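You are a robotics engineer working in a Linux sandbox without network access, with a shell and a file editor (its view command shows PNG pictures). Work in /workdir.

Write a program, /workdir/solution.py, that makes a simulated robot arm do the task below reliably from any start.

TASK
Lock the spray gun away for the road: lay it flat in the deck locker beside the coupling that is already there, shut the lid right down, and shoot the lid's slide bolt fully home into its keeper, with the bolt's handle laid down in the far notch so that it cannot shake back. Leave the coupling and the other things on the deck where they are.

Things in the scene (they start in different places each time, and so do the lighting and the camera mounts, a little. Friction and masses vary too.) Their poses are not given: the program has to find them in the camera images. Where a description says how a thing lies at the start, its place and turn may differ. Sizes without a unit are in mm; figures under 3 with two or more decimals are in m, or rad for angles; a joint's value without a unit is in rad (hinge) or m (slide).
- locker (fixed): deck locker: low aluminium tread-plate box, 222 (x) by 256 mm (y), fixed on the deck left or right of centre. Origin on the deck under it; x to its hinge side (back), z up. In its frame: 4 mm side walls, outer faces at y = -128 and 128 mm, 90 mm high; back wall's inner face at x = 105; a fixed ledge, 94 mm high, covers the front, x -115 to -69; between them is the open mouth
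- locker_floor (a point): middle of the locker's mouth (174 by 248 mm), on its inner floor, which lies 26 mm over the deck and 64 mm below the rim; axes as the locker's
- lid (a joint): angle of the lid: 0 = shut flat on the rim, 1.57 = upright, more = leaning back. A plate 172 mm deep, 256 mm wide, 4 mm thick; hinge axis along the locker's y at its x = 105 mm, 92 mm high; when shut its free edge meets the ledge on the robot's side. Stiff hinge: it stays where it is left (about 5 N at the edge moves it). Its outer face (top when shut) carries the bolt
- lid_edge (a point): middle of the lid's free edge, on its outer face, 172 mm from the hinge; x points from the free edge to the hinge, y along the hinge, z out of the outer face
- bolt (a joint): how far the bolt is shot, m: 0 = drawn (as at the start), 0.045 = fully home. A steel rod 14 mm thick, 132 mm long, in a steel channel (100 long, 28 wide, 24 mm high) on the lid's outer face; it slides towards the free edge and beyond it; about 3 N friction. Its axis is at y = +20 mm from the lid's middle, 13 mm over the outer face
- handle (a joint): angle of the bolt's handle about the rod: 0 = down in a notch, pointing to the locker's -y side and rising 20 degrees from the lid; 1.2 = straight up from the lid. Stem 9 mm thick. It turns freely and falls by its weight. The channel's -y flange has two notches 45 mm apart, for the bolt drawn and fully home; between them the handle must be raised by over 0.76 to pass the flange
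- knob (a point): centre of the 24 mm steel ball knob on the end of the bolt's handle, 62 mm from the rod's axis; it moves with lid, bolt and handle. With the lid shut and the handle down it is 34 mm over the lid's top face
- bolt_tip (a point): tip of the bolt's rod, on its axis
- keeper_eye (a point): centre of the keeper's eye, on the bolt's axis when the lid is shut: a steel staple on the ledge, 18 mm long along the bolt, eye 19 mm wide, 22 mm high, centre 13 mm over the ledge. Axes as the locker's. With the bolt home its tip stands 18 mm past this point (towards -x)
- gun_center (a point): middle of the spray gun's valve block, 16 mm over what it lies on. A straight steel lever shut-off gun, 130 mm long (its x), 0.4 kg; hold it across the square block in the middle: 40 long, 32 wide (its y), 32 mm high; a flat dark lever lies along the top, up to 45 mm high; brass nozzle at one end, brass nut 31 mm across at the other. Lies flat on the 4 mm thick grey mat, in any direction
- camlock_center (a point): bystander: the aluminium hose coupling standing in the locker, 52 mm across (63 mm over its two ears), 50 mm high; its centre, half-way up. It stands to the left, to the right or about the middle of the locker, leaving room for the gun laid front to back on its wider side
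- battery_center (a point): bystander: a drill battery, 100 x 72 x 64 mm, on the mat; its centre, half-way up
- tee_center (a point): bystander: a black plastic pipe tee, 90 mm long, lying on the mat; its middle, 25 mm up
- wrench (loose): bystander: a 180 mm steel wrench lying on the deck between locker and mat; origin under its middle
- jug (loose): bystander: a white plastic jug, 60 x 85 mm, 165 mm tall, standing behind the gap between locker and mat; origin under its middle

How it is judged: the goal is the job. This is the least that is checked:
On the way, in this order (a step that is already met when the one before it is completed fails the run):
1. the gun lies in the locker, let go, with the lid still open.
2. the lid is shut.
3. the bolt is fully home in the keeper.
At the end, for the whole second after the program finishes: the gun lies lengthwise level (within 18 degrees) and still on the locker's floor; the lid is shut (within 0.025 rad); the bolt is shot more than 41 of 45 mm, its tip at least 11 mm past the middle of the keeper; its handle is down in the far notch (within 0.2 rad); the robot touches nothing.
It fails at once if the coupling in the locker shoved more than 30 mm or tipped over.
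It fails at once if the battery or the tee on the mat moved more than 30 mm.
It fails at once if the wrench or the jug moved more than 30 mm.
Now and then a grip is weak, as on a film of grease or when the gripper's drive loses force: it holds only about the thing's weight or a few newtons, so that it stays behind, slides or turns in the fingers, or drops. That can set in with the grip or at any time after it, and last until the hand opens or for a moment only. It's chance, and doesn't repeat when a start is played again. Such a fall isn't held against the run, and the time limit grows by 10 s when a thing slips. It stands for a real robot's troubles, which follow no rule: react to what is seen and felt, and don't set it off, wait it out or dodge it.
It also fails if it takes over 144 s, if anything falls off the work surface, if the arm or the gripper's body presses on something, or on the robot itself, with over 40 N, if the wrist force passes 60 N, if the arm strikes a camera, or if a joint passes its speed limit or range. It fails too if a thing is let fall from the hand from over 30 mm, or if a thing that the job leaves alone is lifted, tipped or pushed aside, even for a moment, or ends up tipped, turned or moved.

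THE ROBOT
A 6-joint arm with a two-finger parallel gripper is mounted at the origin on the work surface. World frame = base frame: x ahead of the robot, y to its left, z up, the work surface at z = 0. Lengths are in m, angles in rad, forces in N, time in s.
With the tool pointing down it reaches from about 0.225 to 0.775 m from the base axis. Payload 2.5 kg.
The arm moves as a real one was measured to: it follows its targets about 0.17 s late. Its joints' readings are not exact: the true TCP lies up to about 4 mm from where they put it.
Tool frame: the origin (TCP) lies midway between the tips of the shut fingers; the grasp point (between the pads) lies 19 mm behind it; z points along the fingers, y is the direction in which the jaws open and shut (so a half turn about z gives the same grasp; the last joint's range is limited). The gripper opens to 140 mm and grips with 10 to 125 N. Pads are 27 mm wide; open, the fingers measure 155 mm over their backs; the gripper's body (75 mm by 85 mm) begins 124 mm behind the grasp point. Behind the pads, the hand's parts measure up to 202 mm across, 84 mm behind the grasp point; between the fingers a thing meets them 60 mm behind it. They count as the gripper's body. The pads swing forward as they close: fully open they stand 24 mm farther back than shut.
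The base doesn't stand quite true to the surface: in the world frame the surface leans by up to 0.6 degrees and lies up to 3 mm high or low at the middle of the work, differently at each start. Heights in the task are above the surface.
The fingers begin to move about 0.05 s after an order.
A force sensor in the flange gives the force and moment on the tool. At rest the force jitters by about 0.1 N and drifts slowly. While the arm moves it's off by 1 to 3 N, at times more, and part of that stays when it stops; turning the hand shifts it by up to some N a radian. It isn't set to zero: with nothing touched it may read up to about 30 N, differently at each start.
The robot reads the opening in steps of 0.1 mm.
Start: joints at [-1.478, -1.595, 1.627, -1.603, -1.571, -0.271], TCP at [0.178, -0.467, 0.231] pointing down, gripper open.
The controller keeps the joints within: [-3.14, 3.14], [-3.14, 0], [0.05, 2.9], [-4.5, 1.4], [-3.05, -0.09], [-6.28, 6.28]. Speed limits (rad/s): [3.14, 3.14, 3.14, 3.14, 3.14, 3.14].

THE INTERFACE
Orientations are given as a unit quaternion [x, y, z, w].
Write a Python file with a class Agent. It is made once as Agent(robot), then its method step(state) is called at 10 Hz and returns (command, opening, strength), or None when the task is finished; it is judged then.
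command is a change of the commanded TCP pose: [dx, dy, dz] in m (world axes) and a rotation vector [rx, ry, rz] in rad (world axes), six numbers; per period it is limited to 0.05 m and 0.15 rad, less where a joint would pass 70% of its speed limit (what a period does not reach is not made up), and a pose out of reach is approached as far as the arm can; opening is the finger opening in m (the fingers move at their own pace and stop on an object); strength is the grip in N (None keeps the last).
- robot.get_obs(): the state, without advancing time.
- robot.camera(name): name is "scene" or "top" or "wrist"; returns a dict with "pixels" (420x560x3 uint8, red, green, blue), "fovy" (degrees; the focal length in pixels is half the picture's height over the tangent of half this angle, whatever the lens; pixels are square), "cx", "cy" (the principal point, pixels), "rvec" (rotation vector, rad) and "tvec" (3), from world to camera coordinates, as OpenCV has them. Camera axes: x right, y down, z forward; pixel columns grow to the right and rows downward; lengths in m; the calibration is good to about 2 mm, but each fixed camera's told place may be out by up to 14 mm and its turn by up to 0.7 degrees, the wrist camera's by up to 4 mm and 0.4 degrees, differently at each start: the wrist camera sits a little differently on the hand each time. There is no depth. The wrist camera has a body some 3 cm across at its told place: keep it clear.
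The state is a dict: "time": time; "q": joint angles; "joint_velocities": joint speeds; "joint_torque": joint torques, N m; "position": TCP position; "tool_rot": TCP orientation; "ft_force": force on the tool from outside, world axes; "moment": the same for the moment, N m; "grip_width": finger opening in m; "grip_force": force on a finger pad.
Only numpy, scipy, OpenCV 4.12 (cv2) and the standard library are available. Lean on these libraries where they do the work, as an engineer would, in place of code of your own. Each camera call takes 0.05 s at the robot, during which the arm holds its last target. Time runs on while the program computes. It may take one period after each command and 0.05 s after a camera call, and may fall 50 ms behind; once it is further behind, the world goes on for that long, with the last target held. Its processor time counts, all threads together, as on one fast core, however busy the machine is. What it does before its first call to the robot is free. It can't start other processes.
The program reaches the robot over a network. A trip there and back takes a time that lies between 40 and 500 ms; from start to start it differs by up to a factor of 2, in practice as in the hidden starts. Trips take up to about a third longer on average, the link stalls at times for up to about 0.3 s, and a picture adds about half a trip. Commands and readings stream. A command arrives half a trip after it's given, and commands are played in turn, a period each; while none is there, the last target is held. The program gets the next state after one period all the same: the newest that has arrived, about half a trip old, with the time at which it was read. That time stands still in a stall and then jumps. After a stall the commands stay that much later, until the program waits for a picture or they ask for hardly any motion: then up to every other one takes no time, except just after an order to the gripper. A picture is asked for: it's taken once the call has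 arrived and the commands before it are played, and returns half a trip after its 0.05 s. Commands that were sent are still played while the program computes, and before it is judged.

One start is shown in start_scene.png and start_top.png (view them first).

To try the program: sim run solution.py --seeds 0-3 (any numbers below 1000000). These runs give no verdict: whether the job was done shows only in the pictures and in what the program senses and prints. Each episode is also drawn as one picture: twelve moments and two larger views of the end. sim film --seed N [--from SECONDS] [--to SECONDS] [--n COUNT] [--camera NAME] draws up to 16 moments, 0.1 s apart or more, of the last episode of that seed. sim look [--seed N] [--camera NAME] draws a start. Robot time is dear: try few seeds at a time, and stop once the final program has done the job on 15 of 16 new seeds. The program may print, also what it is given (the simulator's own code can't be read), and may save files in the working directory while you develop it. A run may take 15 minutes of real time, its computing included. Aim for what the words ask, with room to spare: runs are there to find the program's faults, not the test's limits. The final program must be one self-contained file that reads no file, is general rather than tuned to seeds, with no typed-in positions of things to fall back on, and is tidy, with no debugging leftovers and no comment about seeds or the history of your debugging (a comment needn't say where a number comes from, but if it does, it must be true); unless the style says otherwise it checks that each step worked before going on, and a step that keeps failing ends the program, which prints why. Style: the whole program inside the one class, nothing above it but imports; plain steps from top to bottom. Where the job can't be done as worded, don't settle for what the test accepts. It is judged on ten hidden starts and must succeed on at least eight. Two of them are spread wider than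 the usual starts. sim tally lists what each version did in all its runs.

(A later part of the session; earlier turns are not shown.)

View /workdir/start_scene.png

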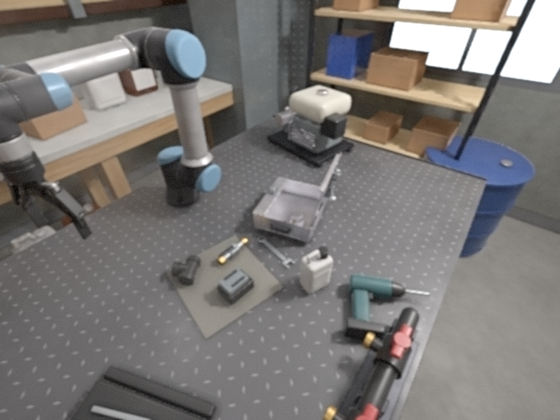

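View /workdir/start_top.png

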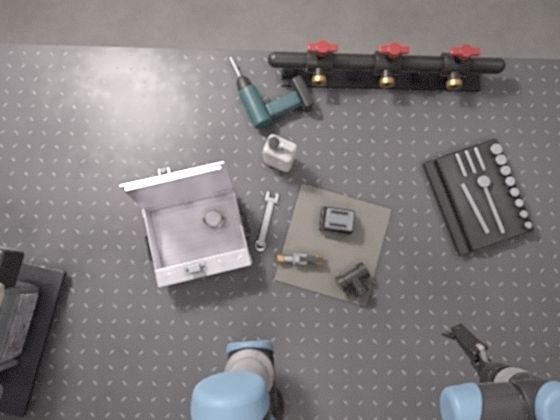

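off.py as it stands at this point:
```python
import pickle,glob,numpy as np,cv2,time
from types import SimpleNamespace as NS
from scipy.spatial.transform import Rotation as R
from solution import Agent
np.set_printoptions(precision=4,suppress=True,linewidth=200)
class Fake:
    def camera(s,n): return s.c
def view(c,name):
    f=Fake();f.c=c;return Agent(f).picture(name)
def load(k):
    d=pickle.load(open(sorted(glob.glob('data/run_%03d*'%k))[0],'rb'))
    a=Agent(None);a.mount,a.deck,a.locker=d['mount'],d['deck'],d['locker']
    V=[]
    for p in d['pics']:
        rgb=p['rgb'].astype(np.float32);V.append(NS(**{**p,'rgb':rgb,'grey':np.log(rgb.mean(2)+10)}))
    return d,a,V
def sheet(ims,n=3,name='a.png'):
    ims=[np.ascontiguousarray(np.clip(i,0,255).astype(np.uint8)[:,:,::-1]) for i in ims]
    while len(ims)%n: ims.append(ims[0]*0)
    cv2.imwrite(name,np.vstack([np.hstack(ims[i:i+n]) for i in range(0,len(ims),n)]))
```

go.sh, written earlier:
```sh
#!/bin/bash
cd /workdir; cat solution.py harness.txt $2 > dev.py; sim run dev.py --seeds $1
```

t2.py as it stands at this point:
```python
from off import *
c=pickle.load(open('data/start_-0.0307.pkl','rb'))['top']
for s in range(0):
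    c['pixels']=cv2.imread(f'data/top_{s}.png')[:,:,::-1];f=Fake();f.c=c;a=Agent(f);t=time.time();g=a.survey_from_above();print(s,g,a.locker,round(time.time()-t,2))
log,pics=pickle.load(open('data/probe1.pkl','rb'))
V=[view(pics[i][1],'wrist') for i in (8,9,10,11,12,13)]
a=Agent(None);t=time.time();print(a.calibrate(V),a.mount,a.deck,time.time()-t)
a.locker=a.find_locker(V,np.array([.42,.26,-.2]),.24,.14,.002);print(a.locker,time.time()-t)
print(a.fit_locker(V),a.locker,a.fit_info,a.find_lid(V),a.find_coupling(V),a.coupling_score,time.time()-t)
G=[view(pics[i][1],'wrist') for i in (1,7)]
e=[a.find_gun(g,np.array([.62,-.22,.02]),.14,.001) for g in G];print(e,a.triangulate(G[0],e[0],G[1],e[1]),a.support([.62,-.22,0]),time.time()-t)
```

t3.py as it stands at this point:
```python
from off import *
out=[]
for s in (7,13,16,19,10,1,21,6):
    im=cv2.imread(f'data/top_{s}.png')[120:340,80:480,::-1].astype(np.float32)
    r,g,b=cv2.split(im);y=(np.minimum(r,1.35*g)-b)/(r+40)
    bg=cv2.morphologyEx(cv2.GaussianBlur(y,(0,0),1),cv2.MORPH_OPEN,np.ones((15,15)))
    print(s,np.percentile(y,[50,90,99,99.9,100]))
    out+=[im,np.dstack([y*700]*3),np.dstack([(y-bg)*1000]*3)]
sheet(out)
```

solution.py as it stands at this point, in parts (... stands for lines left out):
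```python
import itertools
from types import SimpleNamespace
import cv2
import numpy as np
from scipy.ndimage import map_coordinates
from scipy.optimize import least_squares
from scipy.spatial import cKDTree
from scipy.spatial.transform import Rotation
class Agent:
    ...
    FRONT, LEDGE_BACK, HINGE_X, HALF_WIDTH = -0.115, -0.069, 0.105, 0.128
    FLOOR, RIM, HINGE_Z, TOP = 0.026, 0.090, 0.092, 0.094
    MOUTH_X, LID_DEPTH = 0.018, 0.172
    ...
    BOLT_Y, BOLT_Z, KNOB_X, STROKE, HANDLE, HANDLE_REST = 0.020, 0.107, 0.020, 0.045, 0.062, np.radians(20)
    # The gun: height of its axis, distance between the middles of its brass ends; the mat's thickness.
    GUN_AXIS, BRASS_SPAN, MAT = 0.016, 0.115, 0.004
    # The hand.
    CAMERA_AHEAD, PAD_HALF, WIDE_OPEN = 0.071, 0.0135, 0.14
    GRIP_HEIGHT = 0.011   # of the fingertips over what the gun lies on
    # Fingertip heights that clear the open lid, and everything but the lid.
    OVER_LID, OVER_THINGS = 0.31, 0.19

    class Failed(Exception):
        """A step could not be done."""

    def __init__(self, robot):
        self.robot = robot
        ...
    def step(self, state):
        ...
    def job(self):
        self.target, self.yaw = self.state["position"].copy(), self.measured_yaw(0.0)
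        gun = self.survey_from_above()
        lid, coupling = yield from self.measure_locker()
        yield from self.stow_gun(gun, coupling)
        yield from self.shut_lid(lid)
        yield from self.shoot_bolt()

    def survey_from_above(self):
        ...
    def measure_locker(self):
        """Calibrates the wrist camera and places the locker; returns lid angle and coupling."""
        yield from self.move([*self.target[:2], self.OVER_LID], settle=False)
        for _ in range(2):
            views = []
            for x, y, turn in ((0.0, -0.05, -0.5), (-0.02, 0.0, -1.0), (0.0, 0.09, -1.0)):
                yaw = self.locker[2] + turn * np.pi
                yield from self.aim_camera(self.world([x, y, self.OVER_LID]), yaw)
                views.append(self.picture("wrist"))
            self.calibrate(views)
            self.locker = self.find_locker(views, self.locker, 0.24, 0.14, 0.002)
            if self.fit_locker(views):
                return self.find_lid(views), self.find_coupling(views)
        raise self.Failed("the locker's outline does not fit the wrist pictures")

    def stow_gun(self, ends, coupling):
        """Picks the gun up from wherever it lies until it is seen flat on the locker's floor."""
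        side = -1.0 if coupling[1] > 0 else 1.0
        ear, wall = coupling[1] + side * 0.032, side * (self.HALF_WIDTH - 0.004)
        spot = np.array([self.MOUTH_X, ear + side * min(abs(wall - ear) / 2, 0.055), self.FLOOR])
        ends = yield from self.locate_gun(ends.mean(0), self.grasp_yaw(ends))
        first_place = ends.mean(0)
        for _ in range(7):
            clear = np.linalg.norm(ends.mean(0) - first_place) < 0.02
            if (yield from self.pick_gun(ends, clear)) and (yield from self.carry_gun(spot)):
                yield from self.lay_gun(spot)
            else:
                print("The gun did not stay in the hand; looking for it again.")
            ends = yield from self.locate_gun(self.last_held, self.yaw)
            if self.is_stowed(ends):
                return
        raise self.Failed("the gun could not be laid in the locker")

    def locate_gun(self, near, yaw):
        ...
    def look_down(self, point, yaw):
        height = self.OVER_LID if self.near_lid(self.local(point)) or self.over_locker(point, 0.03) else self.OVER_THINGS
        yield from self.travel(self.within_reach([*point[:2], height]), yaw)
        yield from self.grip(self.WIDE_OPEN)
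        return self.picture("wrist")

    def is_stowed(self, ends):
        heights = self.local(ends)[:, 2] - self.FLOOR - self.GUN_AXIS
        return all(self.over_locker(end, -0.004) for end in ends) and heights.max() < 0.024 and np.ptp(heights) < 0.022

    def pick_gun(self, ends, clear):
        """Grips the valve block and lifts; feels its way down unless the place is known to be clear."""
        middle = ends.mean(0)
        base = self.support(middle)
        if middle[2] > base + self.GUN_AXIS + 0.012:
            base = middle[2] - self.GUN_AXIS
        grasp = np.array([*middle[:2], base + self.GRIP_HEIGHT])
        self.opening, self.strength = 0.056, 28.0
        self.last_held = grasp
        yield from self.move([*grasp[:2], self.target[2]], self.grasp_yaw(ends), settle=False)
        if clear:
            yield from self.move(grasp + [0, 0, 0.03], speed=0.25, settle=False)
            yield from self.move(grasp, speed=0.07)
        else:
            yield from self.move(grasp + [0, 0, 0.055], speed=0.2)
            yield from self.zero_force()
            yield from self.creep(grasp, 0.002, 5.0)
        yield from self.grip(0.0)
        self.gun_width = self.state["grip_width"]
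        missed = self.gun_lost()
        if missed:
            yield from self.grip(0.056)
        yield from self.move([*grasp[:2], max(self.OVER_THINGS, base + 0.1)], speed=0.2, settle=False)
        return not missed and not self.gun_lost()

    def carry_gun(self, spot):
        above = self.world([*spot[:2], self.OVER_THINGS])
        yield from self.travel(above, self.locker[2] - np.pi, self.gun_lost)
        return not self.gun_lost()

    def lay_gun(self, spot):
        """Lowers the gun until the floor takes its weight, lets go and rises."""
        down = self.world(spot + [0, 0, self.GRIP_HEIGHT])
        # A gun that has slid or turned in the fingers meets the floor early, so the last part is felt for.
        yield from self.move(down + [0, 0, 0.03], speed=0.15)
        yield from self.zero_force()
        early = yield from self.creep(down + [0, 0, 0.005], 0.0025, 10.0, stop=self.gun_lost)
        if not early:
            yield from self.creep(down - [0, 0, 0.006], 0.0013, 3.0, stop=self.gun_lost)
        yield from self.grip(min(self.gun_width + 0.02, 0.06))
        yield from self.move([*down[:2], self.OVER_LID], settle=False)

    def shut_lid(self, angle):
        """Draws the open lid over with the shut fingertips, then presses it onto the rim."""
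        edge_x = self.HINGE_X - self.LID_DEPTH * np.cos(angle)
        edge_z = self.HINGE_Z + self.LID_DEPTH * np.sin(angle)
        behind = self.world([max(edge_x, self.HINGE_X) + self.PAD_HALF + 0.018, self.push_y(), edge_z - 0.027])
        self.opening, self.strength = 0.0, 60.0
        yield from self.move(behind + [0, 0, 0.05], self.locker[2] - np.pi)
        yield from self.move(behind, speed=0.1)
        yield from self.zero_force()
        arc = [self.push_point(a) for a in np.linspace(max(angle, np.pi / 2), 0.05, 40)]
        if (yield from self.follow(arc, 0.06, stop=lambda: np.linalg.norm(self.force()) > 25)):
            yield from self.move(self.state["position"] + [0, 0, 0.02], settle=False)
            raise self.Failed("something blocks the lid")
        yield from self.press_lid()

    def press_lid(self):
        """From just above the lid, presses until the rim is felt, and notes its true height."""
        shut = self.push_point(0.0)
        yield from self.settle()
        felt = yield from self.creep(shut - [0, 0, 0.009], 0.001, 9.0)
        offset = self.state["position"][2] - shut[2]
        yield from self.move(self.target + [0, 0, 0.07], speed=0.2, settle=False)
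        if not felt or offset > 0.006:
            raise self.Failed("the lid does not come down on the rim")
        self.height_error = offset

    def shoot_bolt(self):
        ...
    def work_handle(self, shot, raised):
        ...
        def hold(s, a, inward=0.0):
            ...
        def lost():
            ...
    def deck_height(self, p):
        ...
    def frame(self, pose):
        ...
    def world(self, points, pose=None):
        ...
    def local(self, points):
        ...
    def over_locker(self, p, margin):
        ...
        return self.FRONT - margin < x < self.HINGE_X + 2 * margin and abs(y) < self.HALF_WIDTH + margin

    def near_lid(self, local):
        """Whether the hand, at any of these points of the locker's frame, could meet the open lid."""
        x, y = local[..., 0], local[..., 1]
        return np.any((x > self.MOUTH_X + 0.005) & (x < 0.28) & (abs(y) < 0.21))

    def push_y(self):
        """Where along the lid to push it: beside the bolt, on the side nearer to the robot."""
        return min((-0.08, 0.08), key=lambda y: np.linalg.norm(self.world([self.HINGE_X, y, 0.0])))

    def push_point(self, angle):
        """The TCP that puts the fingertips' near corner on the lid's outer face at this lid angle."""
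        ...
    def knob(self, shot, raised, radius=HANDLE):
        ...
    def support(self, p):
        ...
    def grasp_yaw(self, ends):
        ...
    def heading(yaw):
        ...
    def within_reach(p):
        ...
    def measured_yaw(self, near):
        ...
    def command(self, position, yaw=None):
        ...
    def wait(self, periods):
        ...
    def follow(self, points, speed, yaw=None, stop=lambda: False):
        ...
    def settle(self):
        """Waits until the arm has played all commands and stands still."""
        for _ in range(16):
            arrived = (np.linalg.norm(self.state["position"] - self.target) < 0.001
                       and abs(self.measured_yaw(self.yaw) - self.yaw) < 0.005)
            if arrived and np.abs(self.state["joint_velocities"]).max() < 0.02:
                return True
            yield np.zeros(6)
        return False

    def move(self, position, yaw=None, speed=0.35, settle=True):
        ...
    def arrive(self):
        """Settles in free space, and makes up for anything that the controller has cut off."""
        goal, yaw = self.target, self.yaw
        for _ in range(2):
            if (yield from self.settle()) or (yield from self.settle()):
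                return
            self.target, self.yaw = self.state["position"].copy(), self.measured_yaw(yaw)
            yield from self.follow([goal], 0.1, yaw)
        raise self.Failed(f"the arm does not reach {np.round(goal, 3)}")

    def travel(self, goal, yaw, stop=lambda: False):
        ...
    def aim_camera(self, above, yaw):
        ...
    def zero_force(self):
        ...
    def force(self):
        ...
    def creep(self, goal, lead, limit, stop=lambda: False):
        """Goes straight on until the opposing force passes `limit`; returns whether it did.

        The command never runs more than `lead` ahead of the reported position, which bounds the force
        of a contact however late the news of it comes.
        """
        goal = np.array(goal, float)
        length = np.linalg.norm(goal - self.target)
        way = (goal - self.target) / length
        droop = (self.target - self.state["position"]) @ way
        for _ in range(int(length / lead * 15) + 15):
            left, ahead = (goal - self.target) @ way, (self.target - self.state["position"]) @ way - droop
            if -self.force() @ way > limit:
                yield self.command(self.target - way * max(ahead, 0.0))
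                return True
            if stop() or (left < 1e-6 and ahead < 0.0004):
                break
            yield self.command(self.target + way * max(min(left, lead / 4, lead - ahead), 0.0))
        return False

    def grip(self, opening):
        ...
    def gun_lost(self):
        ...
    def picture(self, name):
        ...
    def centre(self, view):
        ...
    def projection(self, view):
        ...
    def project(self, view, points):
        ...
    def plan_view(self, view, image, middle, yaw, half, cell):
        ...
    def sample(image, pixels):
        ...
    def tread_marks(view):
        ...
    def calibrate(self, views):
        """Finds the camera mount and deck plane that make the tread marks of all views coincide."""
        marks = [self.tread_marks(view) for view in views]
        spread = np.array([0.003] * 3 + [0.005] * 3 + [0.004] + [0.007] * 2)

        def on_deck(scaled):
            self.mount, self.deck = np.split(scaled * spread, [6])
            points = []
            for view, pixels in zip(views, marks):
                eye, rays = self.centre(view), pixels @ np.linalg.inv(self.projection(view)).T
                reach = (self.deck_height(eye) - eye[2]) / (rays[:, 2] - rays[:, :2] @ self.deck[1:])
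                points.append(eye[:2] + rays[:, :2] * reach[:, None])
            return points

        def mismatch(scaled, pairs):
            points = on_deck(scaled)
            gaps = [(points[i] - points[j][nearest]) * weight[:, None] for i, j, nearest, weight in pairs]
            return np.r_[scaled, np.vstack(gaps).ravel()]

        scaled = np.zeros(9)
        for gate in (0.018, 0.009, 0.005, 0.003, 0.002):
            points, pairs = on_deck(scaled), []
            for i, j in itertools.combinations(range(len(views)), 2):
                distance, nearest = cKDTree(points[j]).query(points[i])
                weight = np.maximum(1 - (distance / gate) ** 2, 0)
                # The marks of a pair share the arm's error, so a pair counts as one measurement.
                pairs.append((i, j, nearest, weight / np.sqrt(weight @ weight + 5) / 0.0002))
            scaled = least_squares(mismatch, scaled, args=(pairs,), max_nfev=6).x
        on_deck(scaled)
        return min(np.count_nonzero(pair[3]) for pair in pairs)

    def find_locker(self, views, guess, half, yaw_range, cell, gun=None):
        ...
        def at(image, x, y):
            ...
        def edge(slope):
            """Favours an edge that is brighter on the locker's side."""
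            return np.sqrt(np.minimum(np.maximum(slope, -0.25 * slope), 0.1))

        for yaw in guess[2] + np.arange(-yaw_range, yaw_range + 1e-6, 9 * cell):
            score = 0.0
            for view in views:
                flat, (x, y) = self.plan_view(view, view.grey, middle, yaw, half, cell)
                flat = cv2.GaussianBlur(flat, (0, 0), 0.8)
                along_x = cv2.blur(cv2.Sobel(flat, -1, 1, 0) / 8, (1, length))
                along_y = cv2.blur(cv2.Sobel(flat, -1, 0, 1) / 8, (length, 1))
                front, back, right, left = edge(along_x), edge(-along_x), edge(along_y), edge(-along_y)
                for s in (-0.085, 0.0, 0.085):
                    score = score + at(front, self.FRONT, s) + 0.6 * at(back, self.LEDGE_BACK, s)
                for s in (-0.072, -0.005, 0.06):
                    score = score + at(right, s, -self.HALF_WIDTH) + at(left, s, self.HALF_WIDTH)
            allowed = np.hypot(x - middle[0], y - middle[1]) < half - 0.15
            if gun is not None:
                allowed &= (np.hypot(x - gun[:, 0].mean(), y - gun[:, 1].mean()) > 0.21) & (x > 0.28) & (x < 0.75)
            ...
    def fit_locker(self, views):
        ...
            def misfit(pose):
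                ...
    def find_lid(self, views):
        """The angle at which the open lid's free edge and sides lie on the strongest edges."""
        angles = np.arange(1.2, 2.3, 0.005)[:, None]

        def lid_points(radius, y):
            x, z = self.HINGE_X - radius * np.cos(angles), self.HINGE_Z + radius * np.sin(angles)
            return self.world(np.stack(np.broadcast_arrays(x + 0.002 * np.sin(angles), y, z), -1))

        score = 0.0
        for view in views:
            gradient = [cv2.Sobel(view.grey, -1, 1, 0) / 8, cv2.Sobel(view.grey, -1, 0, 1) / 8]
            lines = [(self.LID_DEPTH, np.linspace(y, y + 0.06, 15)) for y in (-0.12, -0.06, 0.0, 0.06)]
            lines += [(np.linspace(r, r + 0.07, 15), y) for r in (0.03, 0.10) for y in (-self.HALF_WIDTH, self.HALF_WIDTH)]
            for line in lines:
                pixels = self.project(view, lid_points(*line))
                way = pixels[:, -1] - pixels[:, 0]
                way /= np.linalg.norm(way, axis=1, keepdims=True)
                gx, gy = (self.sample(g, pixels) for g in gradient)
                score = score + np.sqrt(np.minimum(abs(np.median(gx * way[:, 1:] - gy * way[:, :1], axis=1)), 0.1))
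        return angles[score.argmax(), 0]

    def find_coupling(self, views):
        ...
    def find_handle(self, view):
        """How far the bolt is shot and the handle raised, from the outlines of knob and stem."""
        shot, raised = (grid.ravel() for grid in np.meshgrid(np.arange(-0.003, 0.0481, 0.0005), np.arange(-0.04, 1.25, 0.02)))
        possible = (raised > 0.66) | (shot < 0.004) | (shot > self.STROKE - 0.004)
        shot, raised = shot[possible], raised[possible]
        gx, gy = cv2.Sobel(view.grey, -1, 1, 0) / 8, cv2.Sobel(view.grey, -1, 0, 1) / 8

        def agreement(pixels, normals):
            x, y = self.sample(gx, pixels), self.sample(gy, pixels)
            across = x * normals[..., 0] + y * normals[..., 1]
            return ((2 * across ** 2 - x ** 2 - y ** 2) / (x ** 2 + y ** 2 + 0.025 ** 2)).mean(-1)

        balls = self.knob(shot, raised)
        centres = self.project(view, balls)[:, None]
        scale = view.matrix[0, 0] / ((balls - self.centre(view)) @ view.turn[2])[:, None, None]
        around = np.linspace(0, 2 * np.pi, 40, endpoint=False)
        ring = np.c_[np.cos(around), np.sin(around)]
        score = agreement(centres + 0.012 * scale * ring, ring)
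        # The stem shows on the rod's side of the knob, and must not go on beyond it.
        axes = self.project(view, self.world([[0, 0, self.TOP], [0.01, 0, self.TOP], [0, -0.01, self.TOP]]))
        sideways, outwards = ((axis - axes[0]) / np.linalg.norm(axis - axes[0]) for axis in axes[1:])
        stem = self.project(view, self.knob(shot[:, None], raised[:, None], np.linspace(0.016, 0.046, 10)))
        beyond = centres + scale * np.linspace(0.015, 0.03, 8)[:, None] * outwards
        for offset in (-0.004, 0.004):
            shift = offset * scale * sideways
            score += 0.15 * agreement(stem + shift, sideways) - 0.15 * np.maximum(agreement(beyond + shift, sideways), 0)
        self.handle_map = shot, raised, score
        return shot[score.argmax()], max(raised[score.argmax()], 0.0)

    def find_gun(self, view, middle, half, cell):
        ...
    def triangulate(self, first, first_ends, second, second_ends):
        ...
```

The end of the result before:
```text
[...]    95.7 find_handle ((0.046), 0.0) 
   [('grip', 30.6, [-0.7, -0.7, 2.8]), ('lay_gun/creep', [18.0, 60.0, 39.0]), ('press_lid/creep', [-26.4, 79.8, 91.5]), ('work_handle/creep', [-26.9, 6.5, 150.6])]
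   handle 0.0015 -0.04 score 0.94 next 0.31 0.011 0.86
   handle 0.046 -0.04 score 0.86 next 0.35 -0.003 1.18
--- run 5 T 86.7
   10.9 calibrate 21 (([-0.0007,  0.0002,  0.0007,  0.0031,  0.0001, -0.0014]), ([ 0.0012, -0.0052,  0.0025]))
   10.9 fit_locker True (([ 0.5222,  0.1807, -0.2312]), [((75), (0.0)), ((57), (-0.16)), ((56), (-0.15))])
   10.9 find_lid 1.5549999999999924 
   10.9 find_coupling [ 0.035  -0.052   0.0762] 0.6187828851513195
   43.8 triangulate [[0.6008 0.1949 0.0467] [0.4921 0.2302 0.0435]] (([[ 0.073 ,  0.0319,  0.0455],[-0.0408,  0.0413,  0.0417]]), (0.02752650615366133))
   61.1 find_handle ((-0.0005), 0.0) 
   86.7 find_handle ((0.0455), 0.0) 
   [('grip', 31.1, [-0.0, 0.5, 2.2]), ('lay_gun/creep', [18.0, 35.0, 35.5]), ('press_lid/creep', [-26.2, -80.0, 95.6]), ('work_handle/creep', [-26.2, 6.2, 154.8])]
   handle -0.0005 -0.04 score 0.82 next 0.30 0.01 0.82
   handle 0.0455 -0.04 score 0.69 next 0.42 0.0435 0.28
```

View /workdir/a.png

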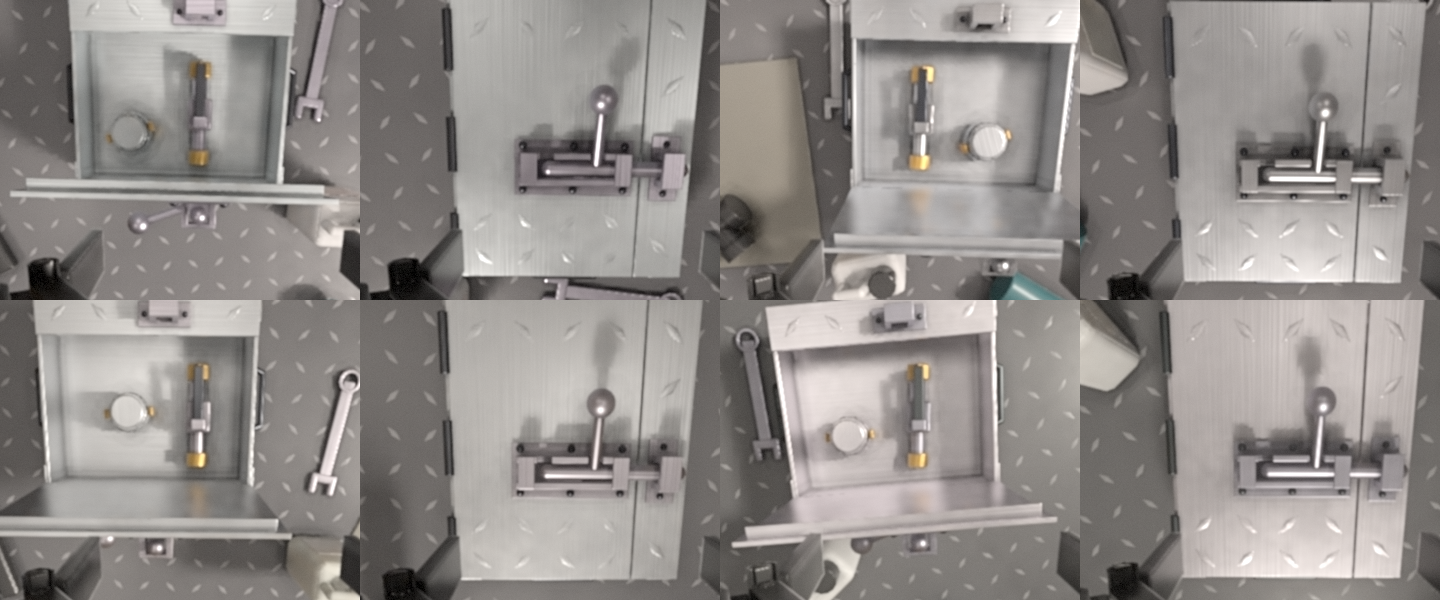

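```bash
cd /workdir; python3 - <<'E'
s=open('solution.py').read()
def between(a,b,new):
    global s
    i=s.index(a);j=s.index(b,i);s=s[:i]+new+s[j:]
def rep(a,b):
    global s
    assert a in s,a
    s=s.replace(a,b)
rep("0.31, 0.19","0.31, 0.20")
rep("        yield from self.stow_gun(gun, coupling)\n","        lid = yield from self.stand_lid_up(lid)\n        yield from self.stow_gun(gun, coupling)\n")
rep("""            self.calibrate(views)
            self.locker = self.find_locker(views, self.locker, 0.24, 0.14, 0.002)
            if self.fit_locker(views):
""","""            calibrated = self.calibrate(views)
            self.locker = self.find_locker(views, self.locker, 0.24, 0.14, 0.002)
            if self.fit_locker(views) and calibrated:
""")
rep("the locker's outline does not fit the wrist pictures","the wrist pictures do not fit the deck and the locker")
rep("        return min(np.count_nonzero(pair[3]) for pair in pairs)","        return sum(np.count_nonzero(pair[3]) for pair in pairs) >= 20")
rep('''that make the tread marks of all views coincide."""''','''that make the views' tread marks coincide; returns whether they do."""''')
rep("    def stow_gun(",'''    def stand_lid_up(self, angle):
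        """Pushes back a lid that leans over the mouth, to make room for the gun; returns its angle."""
        for _ in range(3):
            if angle > 1.52:
                return angle
            edge_x, edge_z = self.lid_edge(angle)
            # The open fingers stand 24 mm behind the TCP, and meet a rib 12 mm proud of the lid's inner face.
            ahead = self.world([edge_x - 0.012 - self.PAD_HALF - 0.015, 0.0, edge_z - 0.035 - 0.024])
            pushed = self.world([self.lid_edge(1.64)[0] - 0.012 - self.PAD_HALF, 0.0, edge_z - 0.035 - 0.024])
            yield from self.move([*ahead[:2], self.OVER_LID], self.locker[2] - np.pi, settle=False)
            yield from self.move(ahead, speed=0.2, settle=False)
            yield from self.move(pushed, speed=0.05, settle=False)
            yield from self.move(ahead, speed=0.2, settle=False)
            yield from self.move([*ahead[:2], self.OVER_LID])
            angle = self.find_lid([self.picture("wrist")])
        raise self.Failed("the lid does not stand up")

    def stow_gun(''')
between("        first_place = ends.mean(0)","                yield from self.lay_gun",'''        first_place = ends
        for attempt in range(7):
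            # There is room for the fingers where the gun lay at first. Elsewhere it may lie on its side,
            # which takes a wide opening, or close to something, which takes a narrow one.
            clear = cKDTree(first_place[:, :2]).query(ends[:, :2])[0].max() < 0.02
            opening = 0.056 if clear else (0.046, 0.068)[attempt % 2]
            if (yield from self.pick_gun(ends, opening, clear)) and (yield from self.carry_gun(spot)):
''')
between("    def pick_gun(","    def carry_gun(",'''    def pick_gun(self, ends, opening, clear):
        """Grips the valve block and lifts; feels its way down unless the place is known to be clear."""
        middle = ends.mean(0)
        base = self.support(middle)
        if middle[2] > base + self.GUN_AXIS + 0.014:
            base = middle[2] - self.GUN_AXIS
        grasp = self.last_held = np.array([*middle[:2], base + self.GRIP_HEIGHT])
        height = self.safe_height(grasp)
        self.opening, self.strength = opening, 28.0
        yield from self.move([*grasp[:2], self.target[2]], self.grasp_yaw(ends), settle=False)
        if clear:
            yield from self.move(grasp + [0, 0, 0.03], speed=0.25, settle=False)
            yield from self.move(grasp, speed=0.07)
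        else:
            yield from self.move([*grasp[:2], max(self.support(middle) + 0.066, base + 0.04)], speed=0.2)
            yield from self.zero_force()
            if (yield from self.creep(grasp, 0.002, 4.0)):
                yield from self.move(self.target + [0, 0, 0.004])
        held = False
        if self.target[2] < grasp[2] + 0.012:
            yield from self.grip(0.0)
            self.gun_width, held = self.state["grip_width"], not self.gun_lost()
        if not held:
            yield from self.grip(opening)
        yield from self.move([*grasp[:2], height], speed=0.2, settle=False)
        return held and not self.gun_lost()

''')
rep("""        height = self.OVER_LID if self.near_lid(self.local(point)) or self.over_locker(point, 0.03) else self.OVER_THINGS
        yield from self.travel(self.within_reach([*point[:2], height]), yaw)
""","""        yield from self.travel(self.within_reach([*point[:2], self.safe_height(point)]), yaw)
""")
rep("    def push_y(self):",'''    def safe_height(self, p):
        """A fingertip height at which the open hand may stand and turn over this point."""
        return self.OVER_LID if self.near_lid(self.local(p)) or self.over_locker(p, 0.1) else self.OVER_THINGS

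    def lid_edge(self, angle):
        return self.HINGE_X - self.LID_DEPTH * np.cos(angle), self.HINGE_Z + self.LID_DEPTH * np.sin(angle)

    def push_y(self):''')
rep("""        edge_x = self.HINGE_X - self.LID_DEPTH * np.cos(angle)
        edge_z = self.HINGE_Z + self.LID_DEPTH * np.sin(angle)
""","""        edge_x, edge_z = self.lid_edge(angle)
""")
rep("        yield from self.move(down + [0, 0, 0.03], speed=0.15)\n",'''        by_lever = abs(self.state["grip_width"] - self.gun_width) > 0.003
        yield from self.move(down + [0, 0, 0.036 if by_lever else 0.021], speed=0.15)
''')
rep("offset > 0.006","offset > 0.007")
rep("        for _ in range(16):\n            arrived","        for _ in range(25):\n            arrived")
rep("if (yield from self.settle()) or (yield from self.settle()):","if (yield from self.settle()):")
rep('droop = (self.target - self.state["position"]) @ way','droop = np.clip((self.target - self.state["position"]) @ way, -0.0005, 0.0005)')
rep("return shot[score.argmax()], max(","return np.clip(shot[score.argmax()], 0.0, self.STROKE), max(")
rep("np.arange(1.2, 2.3, 0.005)","np.arange(1.1, 2.3, 0.005)")
open('solution.py','w').write(s)
E
for s in $(seq 24 71); do p=$(sim look --seed $s --camera top | awk '{print $2}'); mv $p data/top_$s.png; done
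cat > t5.py <<'E'
from off import *
c=pickle.load(open('data/start_-0.0307.pkl','rb'))['top'];out=[]
for s in range(24,72):
    c['pixels']=cv2.imread(f'data/top_{s}.png')[:,:,::-1];f=Fake();f.c=c;a=Agent(f);im=c['pixels'].copy();v=a.picture('top')
    try:
        g=a.survey_from_above()
        cv2.polylines(im,[a.project(v,a.world([[.105,.128,.092],[-.115,.128,.092],[-.115,-.128,.092],[.105,-.128,.092]])).round().astype(np.int32)],False,(255,0,0))
        cv2.polylines(im,[a.project(v,g).round().astype(np.int32)],False,(0,255,0))
        print(s,a.locker,g.mean(0)[:2],a.local(g.mean(0))[:2])
    except Exception as e: print(s,e)
    out.append(im[120:330,90:450])
sheet(out,6)
for k in range(1,6):
    d,a,V=load(k);print(a.find_lid(V[1:4]),[round(a.find_lid([v]),2) for v in V[1:4]+V[5:7]])
E
python3 t5.py
```

View /workdir/a.png

```text
24 [ 0.4362 -0.2945  0.028 ] [0.5668 0.1953] [0.1443 0.4859]
25 [ 0.5565  0.1025 -0.044 ] [ 0.5716 -0.2036] [ 0.0285 -0.3051]
26 [0.4741 0.2969 0.1   ] [ 0.4101 -0.2243] [-0.1157 -0.5122]
27 [ 0.5075 -0.2804 -0.116 ] [ 0.5405 -0.0146] [0.002  0.2679]
28 [ 0.4701  0.2326 -0.26  ] [ 0.4854 -0.1636] [ 0.1166 -0.379 ]
29 [ 0.4302  0.3004 -0.116 ] [ 0.6869 -0.1779] [ 0.3104 -0.4454]
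30 [0.4848 0.2984 0.064 ] [ 0.4781 -0.3686] [-0.0494 -0.6652]
31 [ 0.4369  0.2959 -0.044 ] [ 0.425  -0.2162] [ 0.0106 -0.5122]
32 [ 0.4785 -0.2174 -0.08  ] [0.5625 0.0898] [0.0592 0.3129]
33 [ 0.4956 -0.3211 -0.188 ] [0.5165 0.1498] [-0.0674  0.4665]
34 [0.4272 0.2038 0.1   ] [ 0.5185 -0.209 ] [ 0.0496 -0.4198]
35 [ 0.5053 -0.1562  0.244 ] [0.3664 0.3111] [-0.0218  0.487 ]
36 [ 0.5188  0.285  -0.08  ] [ 0.5745 -0.1242] [ 0.0883 -0.4035]
37 [ 0.5049 -0.2868  0.172 ] [0.5977 0.1824] [0.1718 0.4464]
38 [0.4704 0.2734 0.064 ] [ 0.5346 -0.3472] [ 0.0244 -0.6234]
39 [ 0.4173 -0.2941 -0.116 ] [0.487  0.3381] [-0.0039  0.636 ]
40 [ 0.4576 -0.3099 -0.224 ] [0.5506 0.1043] [-0.0013  0.4245]
41 [0.4475 0.324  0.208 ] [ 0.5784 -0.2735] [ 0.0047 -0.6117]
42 [0.5283 0.238  0.1   ] [ 0.3563 -0.1954] [-0.2144 -0.4141]
43 [0.5383 0.2205 0.136 ] [ 0.5437 -0.2314] [-0.0559 -0.4484]
44 [0.4892 0.2429 0.208 ] [ 0.5432 -0.224 ] [-0.0436 -0.4679]
45 [0.5175 0.2716 0.172 ] [ 0.4909 -0.3129] [-0.1262 -0.5714]
46 [0.4737 0.2607 0.1   ] [ 0.3845 -0.2031] [-0.1351 -0.4525]
47 [ 0.4751  0.1918 -0.188 ] [ 0.5739 -0.3067] [ 0.1903 -0.4712]
48 [0.4937 0.1823 0.1   ] [ 0.5301 -0.3116] [-0.0131 -0.495 ]
49 [0.4224 0.2917 0.1   ] [ 0.5837 -0.229 ] [ 0.1085 -0.5342]
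50 [0.4755 0.1785 0.244 ] [ 0.3952 -0.2836] [-0.1896 -0.429 ]
51 [ 0.457  -0.3586 -0.152 ] [0.5912 0.241 ] [0.0419 0.613 ]
52 [ 0.4743 -0.191  -0.296 ] [0.4533 0.2245] [-0.1412  0.3913]
53 [ 0.547  -0.1582  0.244 ] [0.3385 0.3488] [-0.0798  0.5423]
54 [ 0.4877 -0.2466  0.064 ] [0.5505 0.2225] [0.0927 0.464 ]
55 [ 0.5632 -0.0937 -0.188 ] [0.5379 0.2308] [-0.0856  0.3141]
56 [0.4844 0.201  0.136 ] [ 0.4922 -0.3236] [-0.0634 -0.5209]
57 [ 0.4566  0.1675 -0.152 ] [ 0.5188 -0.3712] [ 0.143  -0.5231]
58 [ 0.4852 -0.201  -0.152 ] [0.5735 0.3491] [0.004  0.5571]
59 [ 0.5107 -0.2159 -0.08  ] [0.5519 0.1716] [0.0101 0.3896]
60 [ 0.4464 -0.3375  0.28  ] [0.4324 0.325 ] [0.1696 0.6405]
61 [ 0.4802 -0.3284  0.136 ] [0.6059 0.2539] [0.2035 0.5599]
62 [ 0.5119 -0.2375 -0.152 ] [0.5689 0.1262] [0.0013 0.3681]
63 [ 0.5219 -0.264  -0.008 ] [0.6894 0.0807] [0.1648 0.3461]
64 [ 0.4877 -0.2021 -0.08  ] [0.5933 0.2537] [0.0688 0.4627]
65 [ 0.4855 -0.278  -0.152 ] [0.5018 0.2199] [-0.0593  0.4946]
66 [ 0.4321 -0.2862  0.1   ] [0.5462 0.1501] [0.1571 0.4227]
67 [ 0.4238 -0.3069 -0.116 ] [0.5255 0.1335] [0.05   0.4492]
68 [0.5402 0.199  0.1   ] [ 0.6189 -0.275 ] [ 0.0309 -0.4795]
69 [0.4714 0.1864 0.172 ] [ 0.576 -0.349] [ 0.0114 -0.5454]
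70 [0.5008 0.2096 0.244 ] [ 0.5881 -0.125 ] [ 0.0039 -0.3457]
71 [0.4582 0.2766 0.064 ] [ 0.441 -0.182] [-0.0465 -0.4565]
1.5649999999999902 [np.float64(1.56), np.float64(1.56), np.float64(1.56), np.float64(1.56), np.float64(1.56)]
1.4399999999999928 [np.float64(1.43), np.float64(1.46), np.float64(1.44), np.float64(1.47), np.float64(1.46)]
1.6949999999999874 [np.float64(1.66), np.float64(1.69), np.float64(1.67), np.float64(1.69), np.float64(1.67)]
1.6299999999999888 [np.float64(1.63), np.float64(1.63), np.float64(1.63), np.float64(1.62), np.float64(1.63)]
1.5549999999999904 [np.float64(1.56), np.float64(1.55), np.float64(1.55), np.float64(1.55), np.float64(1.58)]
```

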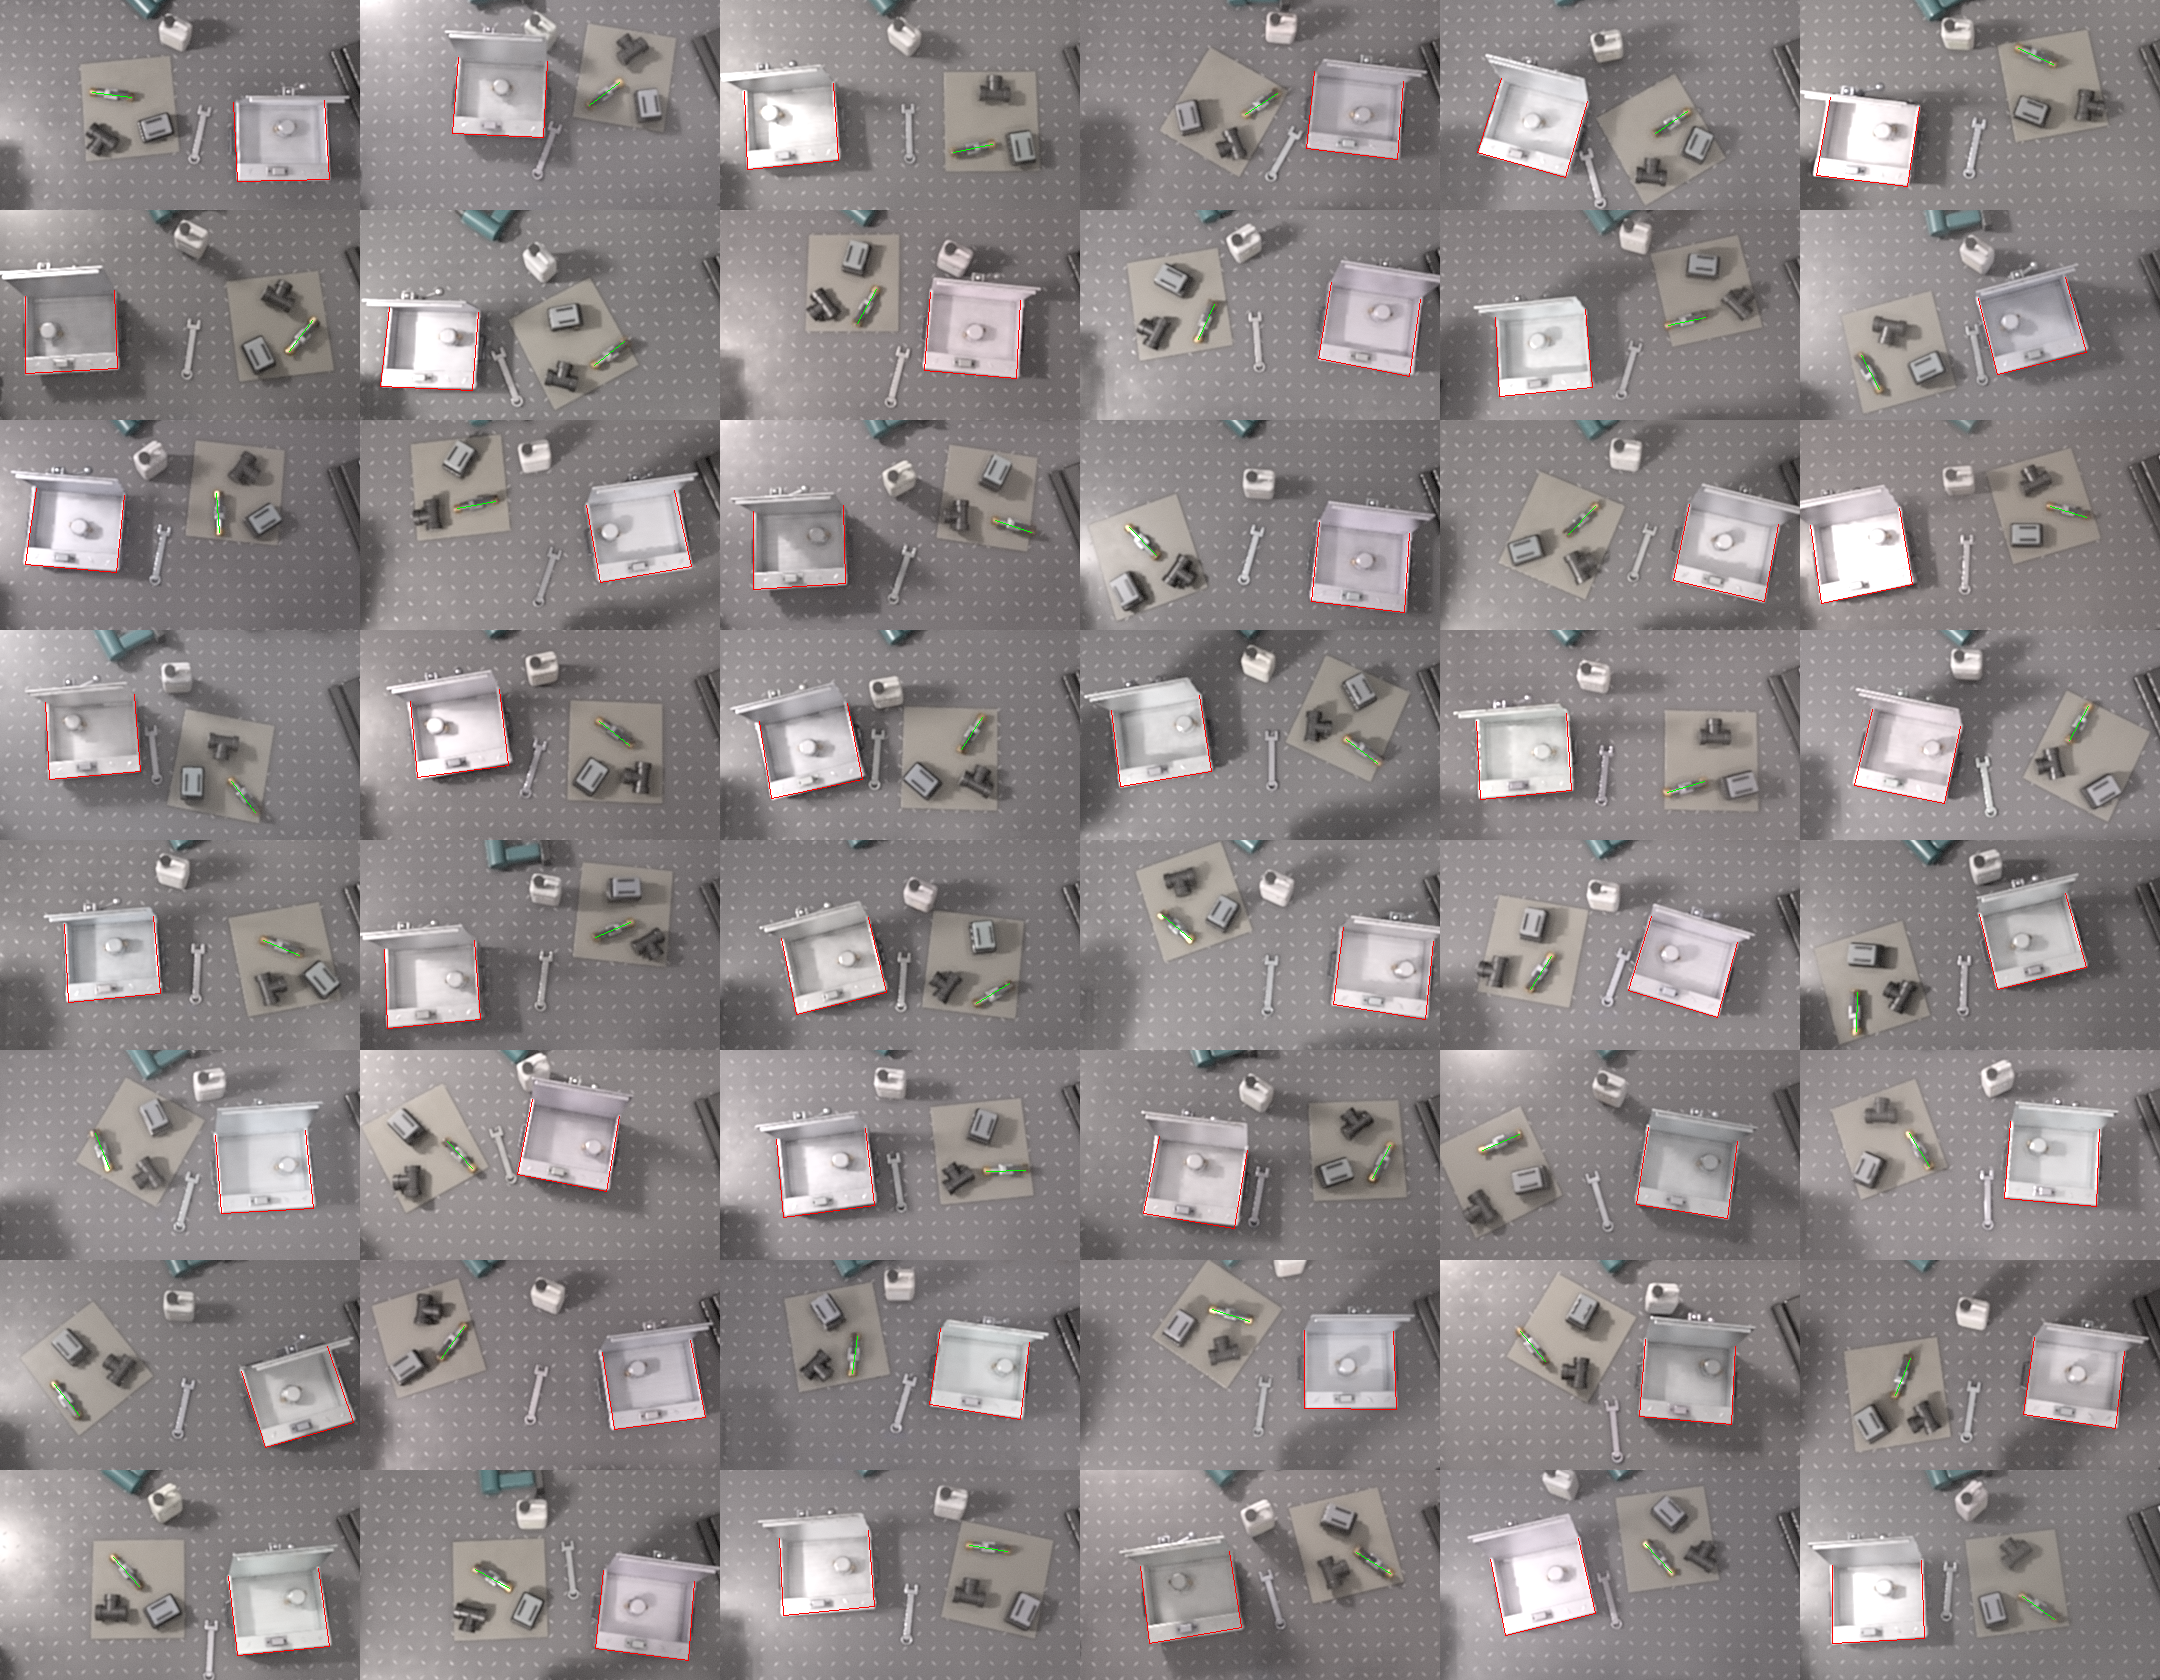

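```bash
cd /workdir; sed -i 's/gun\[:, 1\].mean()) > 0.21)/gun[:, 1].mean()) > 0.18)/' solution.py; ./go.sh 29,41,27,69; python3 summ.py 6 9
```

View /workdir/a.png

```text
seed 29: ran (81.8 s, 0.53 s of it while the program computed)
  peaks (forces smoothed over 0.04 s; joint_speed as a share of its limit): {'wrist_N': 24.57, 'joint_speed': 0.45}
  printed:
    Done: gun stowed, lid shut, bolt home, handle down.
    saved 009_96
seed 41: ran (78.54 s, 0.38 s of it while the program computed)
  peaks (forces smoothed over 0.04 s; joint_speed as a share of its limit): {'wrist_N': 22.93, 'joint_speed': 0.4}
  printed:
    Done: gun stowed, lid shut, bolt home, handle down.
    saved 007_627
seed 27: ran (76.33 s, 0.47 s of it while the program computed)
  peaks (forces smoothed over 0.04 s; joint_speed as a share of its limit): {'wrist_N': 22.73, 'joint_speed': 0.46}
  printed:
    Done: gun stowed, lid shut, bolt home, handle down.
    saved 008_169
seed 69: ran (76.63 s, 0.55 s of it while the program computed)
  peaks (forces smoothed over 0.04 s; joint_speed as a share of its limit): {'wrist_N': 27.84, 'joint_speed': 0.37}
  printed:
    Done: gun stowed, lid shut, bolt home, handle down.
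    saved 006_910
seed 27 drawn, picture: /workdir/pics/film_13_27.png
seed 29 drawn, picture: /workdir/pics/film_13_29.png
seed 41 drawn, picture: /workdir/pics/film_13_41.png
seed 69 drawn, picture: /workdir/pics/film_13_69.png
4 run
--- run 6 T 74.5
   9.6 calibrate True (([-0.0015,  0.0021,  0.0009,  0.0005,  0.0003, -0.0097]), ([0.0007, 0.0038, 0.0089]))
   9.6 fit_locker True (([0.4602, 0.2033, 0.1384]), [((75), (-0.02)), ((56), (0.3)), ((57), (0.29))])
   9.6 find_lid 1.56999999999999 
   9.6 find_coupling [0.046  0.032  0.0756] 0.6632153542751994
   36.8 triangulate [[0.4282 0.1412 0.0507] [0.5401 0.1604 0.0449]] (([[-0.0401, -0.0567,  0.0489],[ 0.0734, -0.0531,  0.0425]]), (0.02802039108408888))
   53.8 find_handle ((0.001), 0.0) 
   74.5 find_handle ((0.045), 0.0) 
   [('grip', 30.7, [0.6, 0.3, 1.5]), ('lay_gun/creep', [18.0, -55.0, 35.4]), ('press_lid/creep', [-26.4, -80.1, 91.5]), ('work_handle/creep', [-26.7, 6.3, 150.7])]
   handle 0.001 -0.04 score 0.86 next 0.30 0.0 0.28
   handle 0.0455 -0.04 score 0.77 next 0.37 0.048 1.12
--- run 7 T 76.4
   9.9 calibrate True (([-0.0006,  0.0007,  0.0017,  0.0051, -0.0025, -0.0076]), ([ 0.0027,  0.0021, -0.0028]))
   9.9 fit_locker True (([0.4537, 0.3207, 0.1888]), [((75), (-0.0)), ((57), (-0.47)), ((56), (-0.44))])
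   9.9 find_lid 1.7049999999999872 
   9.9 find_coupling [ 0.041  -0.049   0.0758] 0.6735850539005406
   37.4 triangulate [[0.5166 0.372  0.0507] [0.4055 0.3487 0.0378]] (([[ 0.0715,  0.0384,  0.049 ],[-0.0421,  0.0364,  0.0363]]), (0.027592564492541723))
   55.7 find_handle ((0.0), 0.0) 
   76.4 find_handle ((0.045), 0.0) 
   [('grip', 30.8, [-0.2, 0.4, 1.6]), ('lay_gun/creep', [18.1, 38.0, 37.0]), ('press_lid/creep', [-26.4, -80.1, 91.7]), ('work_handle/creep', [-25.9, 6.3, 150.9])]
   handle -0.001 -0.04 score 0.78 next 0.17 0.013 0.92
   handle 0.045 -0.04 score 0.82 next 0.41 0.048 0.92
--- run 8 T 74.2
   9.0 calibrate True (([-0.0025, -0.0009,  0.0011, -0.0009, -0.0039, -0.008 ]), ([0.0022, 0.0058, 0.0101]))
   9.0 fit_locker True (([ 0.4924, -0.2659, -0.0935]), [((75), (-0.01)), ((57), (-0.52)), ((55), (-0.58))])
   9.0 find_lid 1.5349999999999908 
   9.0 find_coupling [-0.001  -0.02    0.0763] 0.6262649778015995
   35.3 triangulate [[ 0.4605 -0.1955  0.0503] [ 0.5742 -0.2077  0.0412]] (([[-0.0381,  0.0677,  0.0503],[ 0.0762,  0.0661,  0.0406]]), (0.02627581864898672))
   52.1 find_handle ((0.001), 0.0) 
   74.2 find_handle ((0.045), 0.0) 
   [('grip', 30.7, [-0.3, -1.5, 1.9]), ('lay_gun/creep', [18.1, 67.0, 38.2]), ('press_lid/creep', [-26.0, 79.8, 94.8]), ('work_handle/creep', [-26.8, 6.4, 153.9])]
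   handle 0.001 -0.04 score 0.81 next 0.44 -0.0005 0.28
   handle 0.046 -0.04 score 0.87 next 0.37 -0.003 1.18
--- run 9 T 79.9
   9.7 calibrate True (([-0.0013, -0.0029,  0.0005,  0.0011,  0.0006,  0.0001]), ([ 0.002 , -0.0021, -0.0039]))
   9.7 fit_locker True (([ 0.4519,  0.3142, -0.1265]), [((75), (0.03)), ((57), (-0.44)), ((55), (-0.44))])
   9.7 find_lid 1.4599999999999924 
   9.7 find_coupling [ 0.027  -0.032   0.0759] 0.6665161088282952
   14.7 find_lid 1.5599999999999903 
   41.8 triangulate [[0.5303 0.3603 0.046 ] [0.4177 0.3762 0.0419]] (([[ 0.0719,  0.0554,  0.0455],[-0.0418,  0.057 ,  0.0413]]), (0.026581646092792656))
   59.6 find_handle ((0.0005), 0.0) 
   79.9 find_handle ((0.0445), 0.0) 
   [('grip', 30.8, [0.4, -0.0, 1.4]), ('lay_gun/creep', [18.0, 55.0, 32.9]), ('press_lid/creep', [-26.5, -80.0, 91.1]), ('work_handle/creep', [-26.3, 6.3, 150.2])]
   handle 0.0005 -0.04 score 0.72 next 0.38 0.01 0.84
   handle 0.0445 -0.02 score 0.75 next 0.43 0.046 0.84
```

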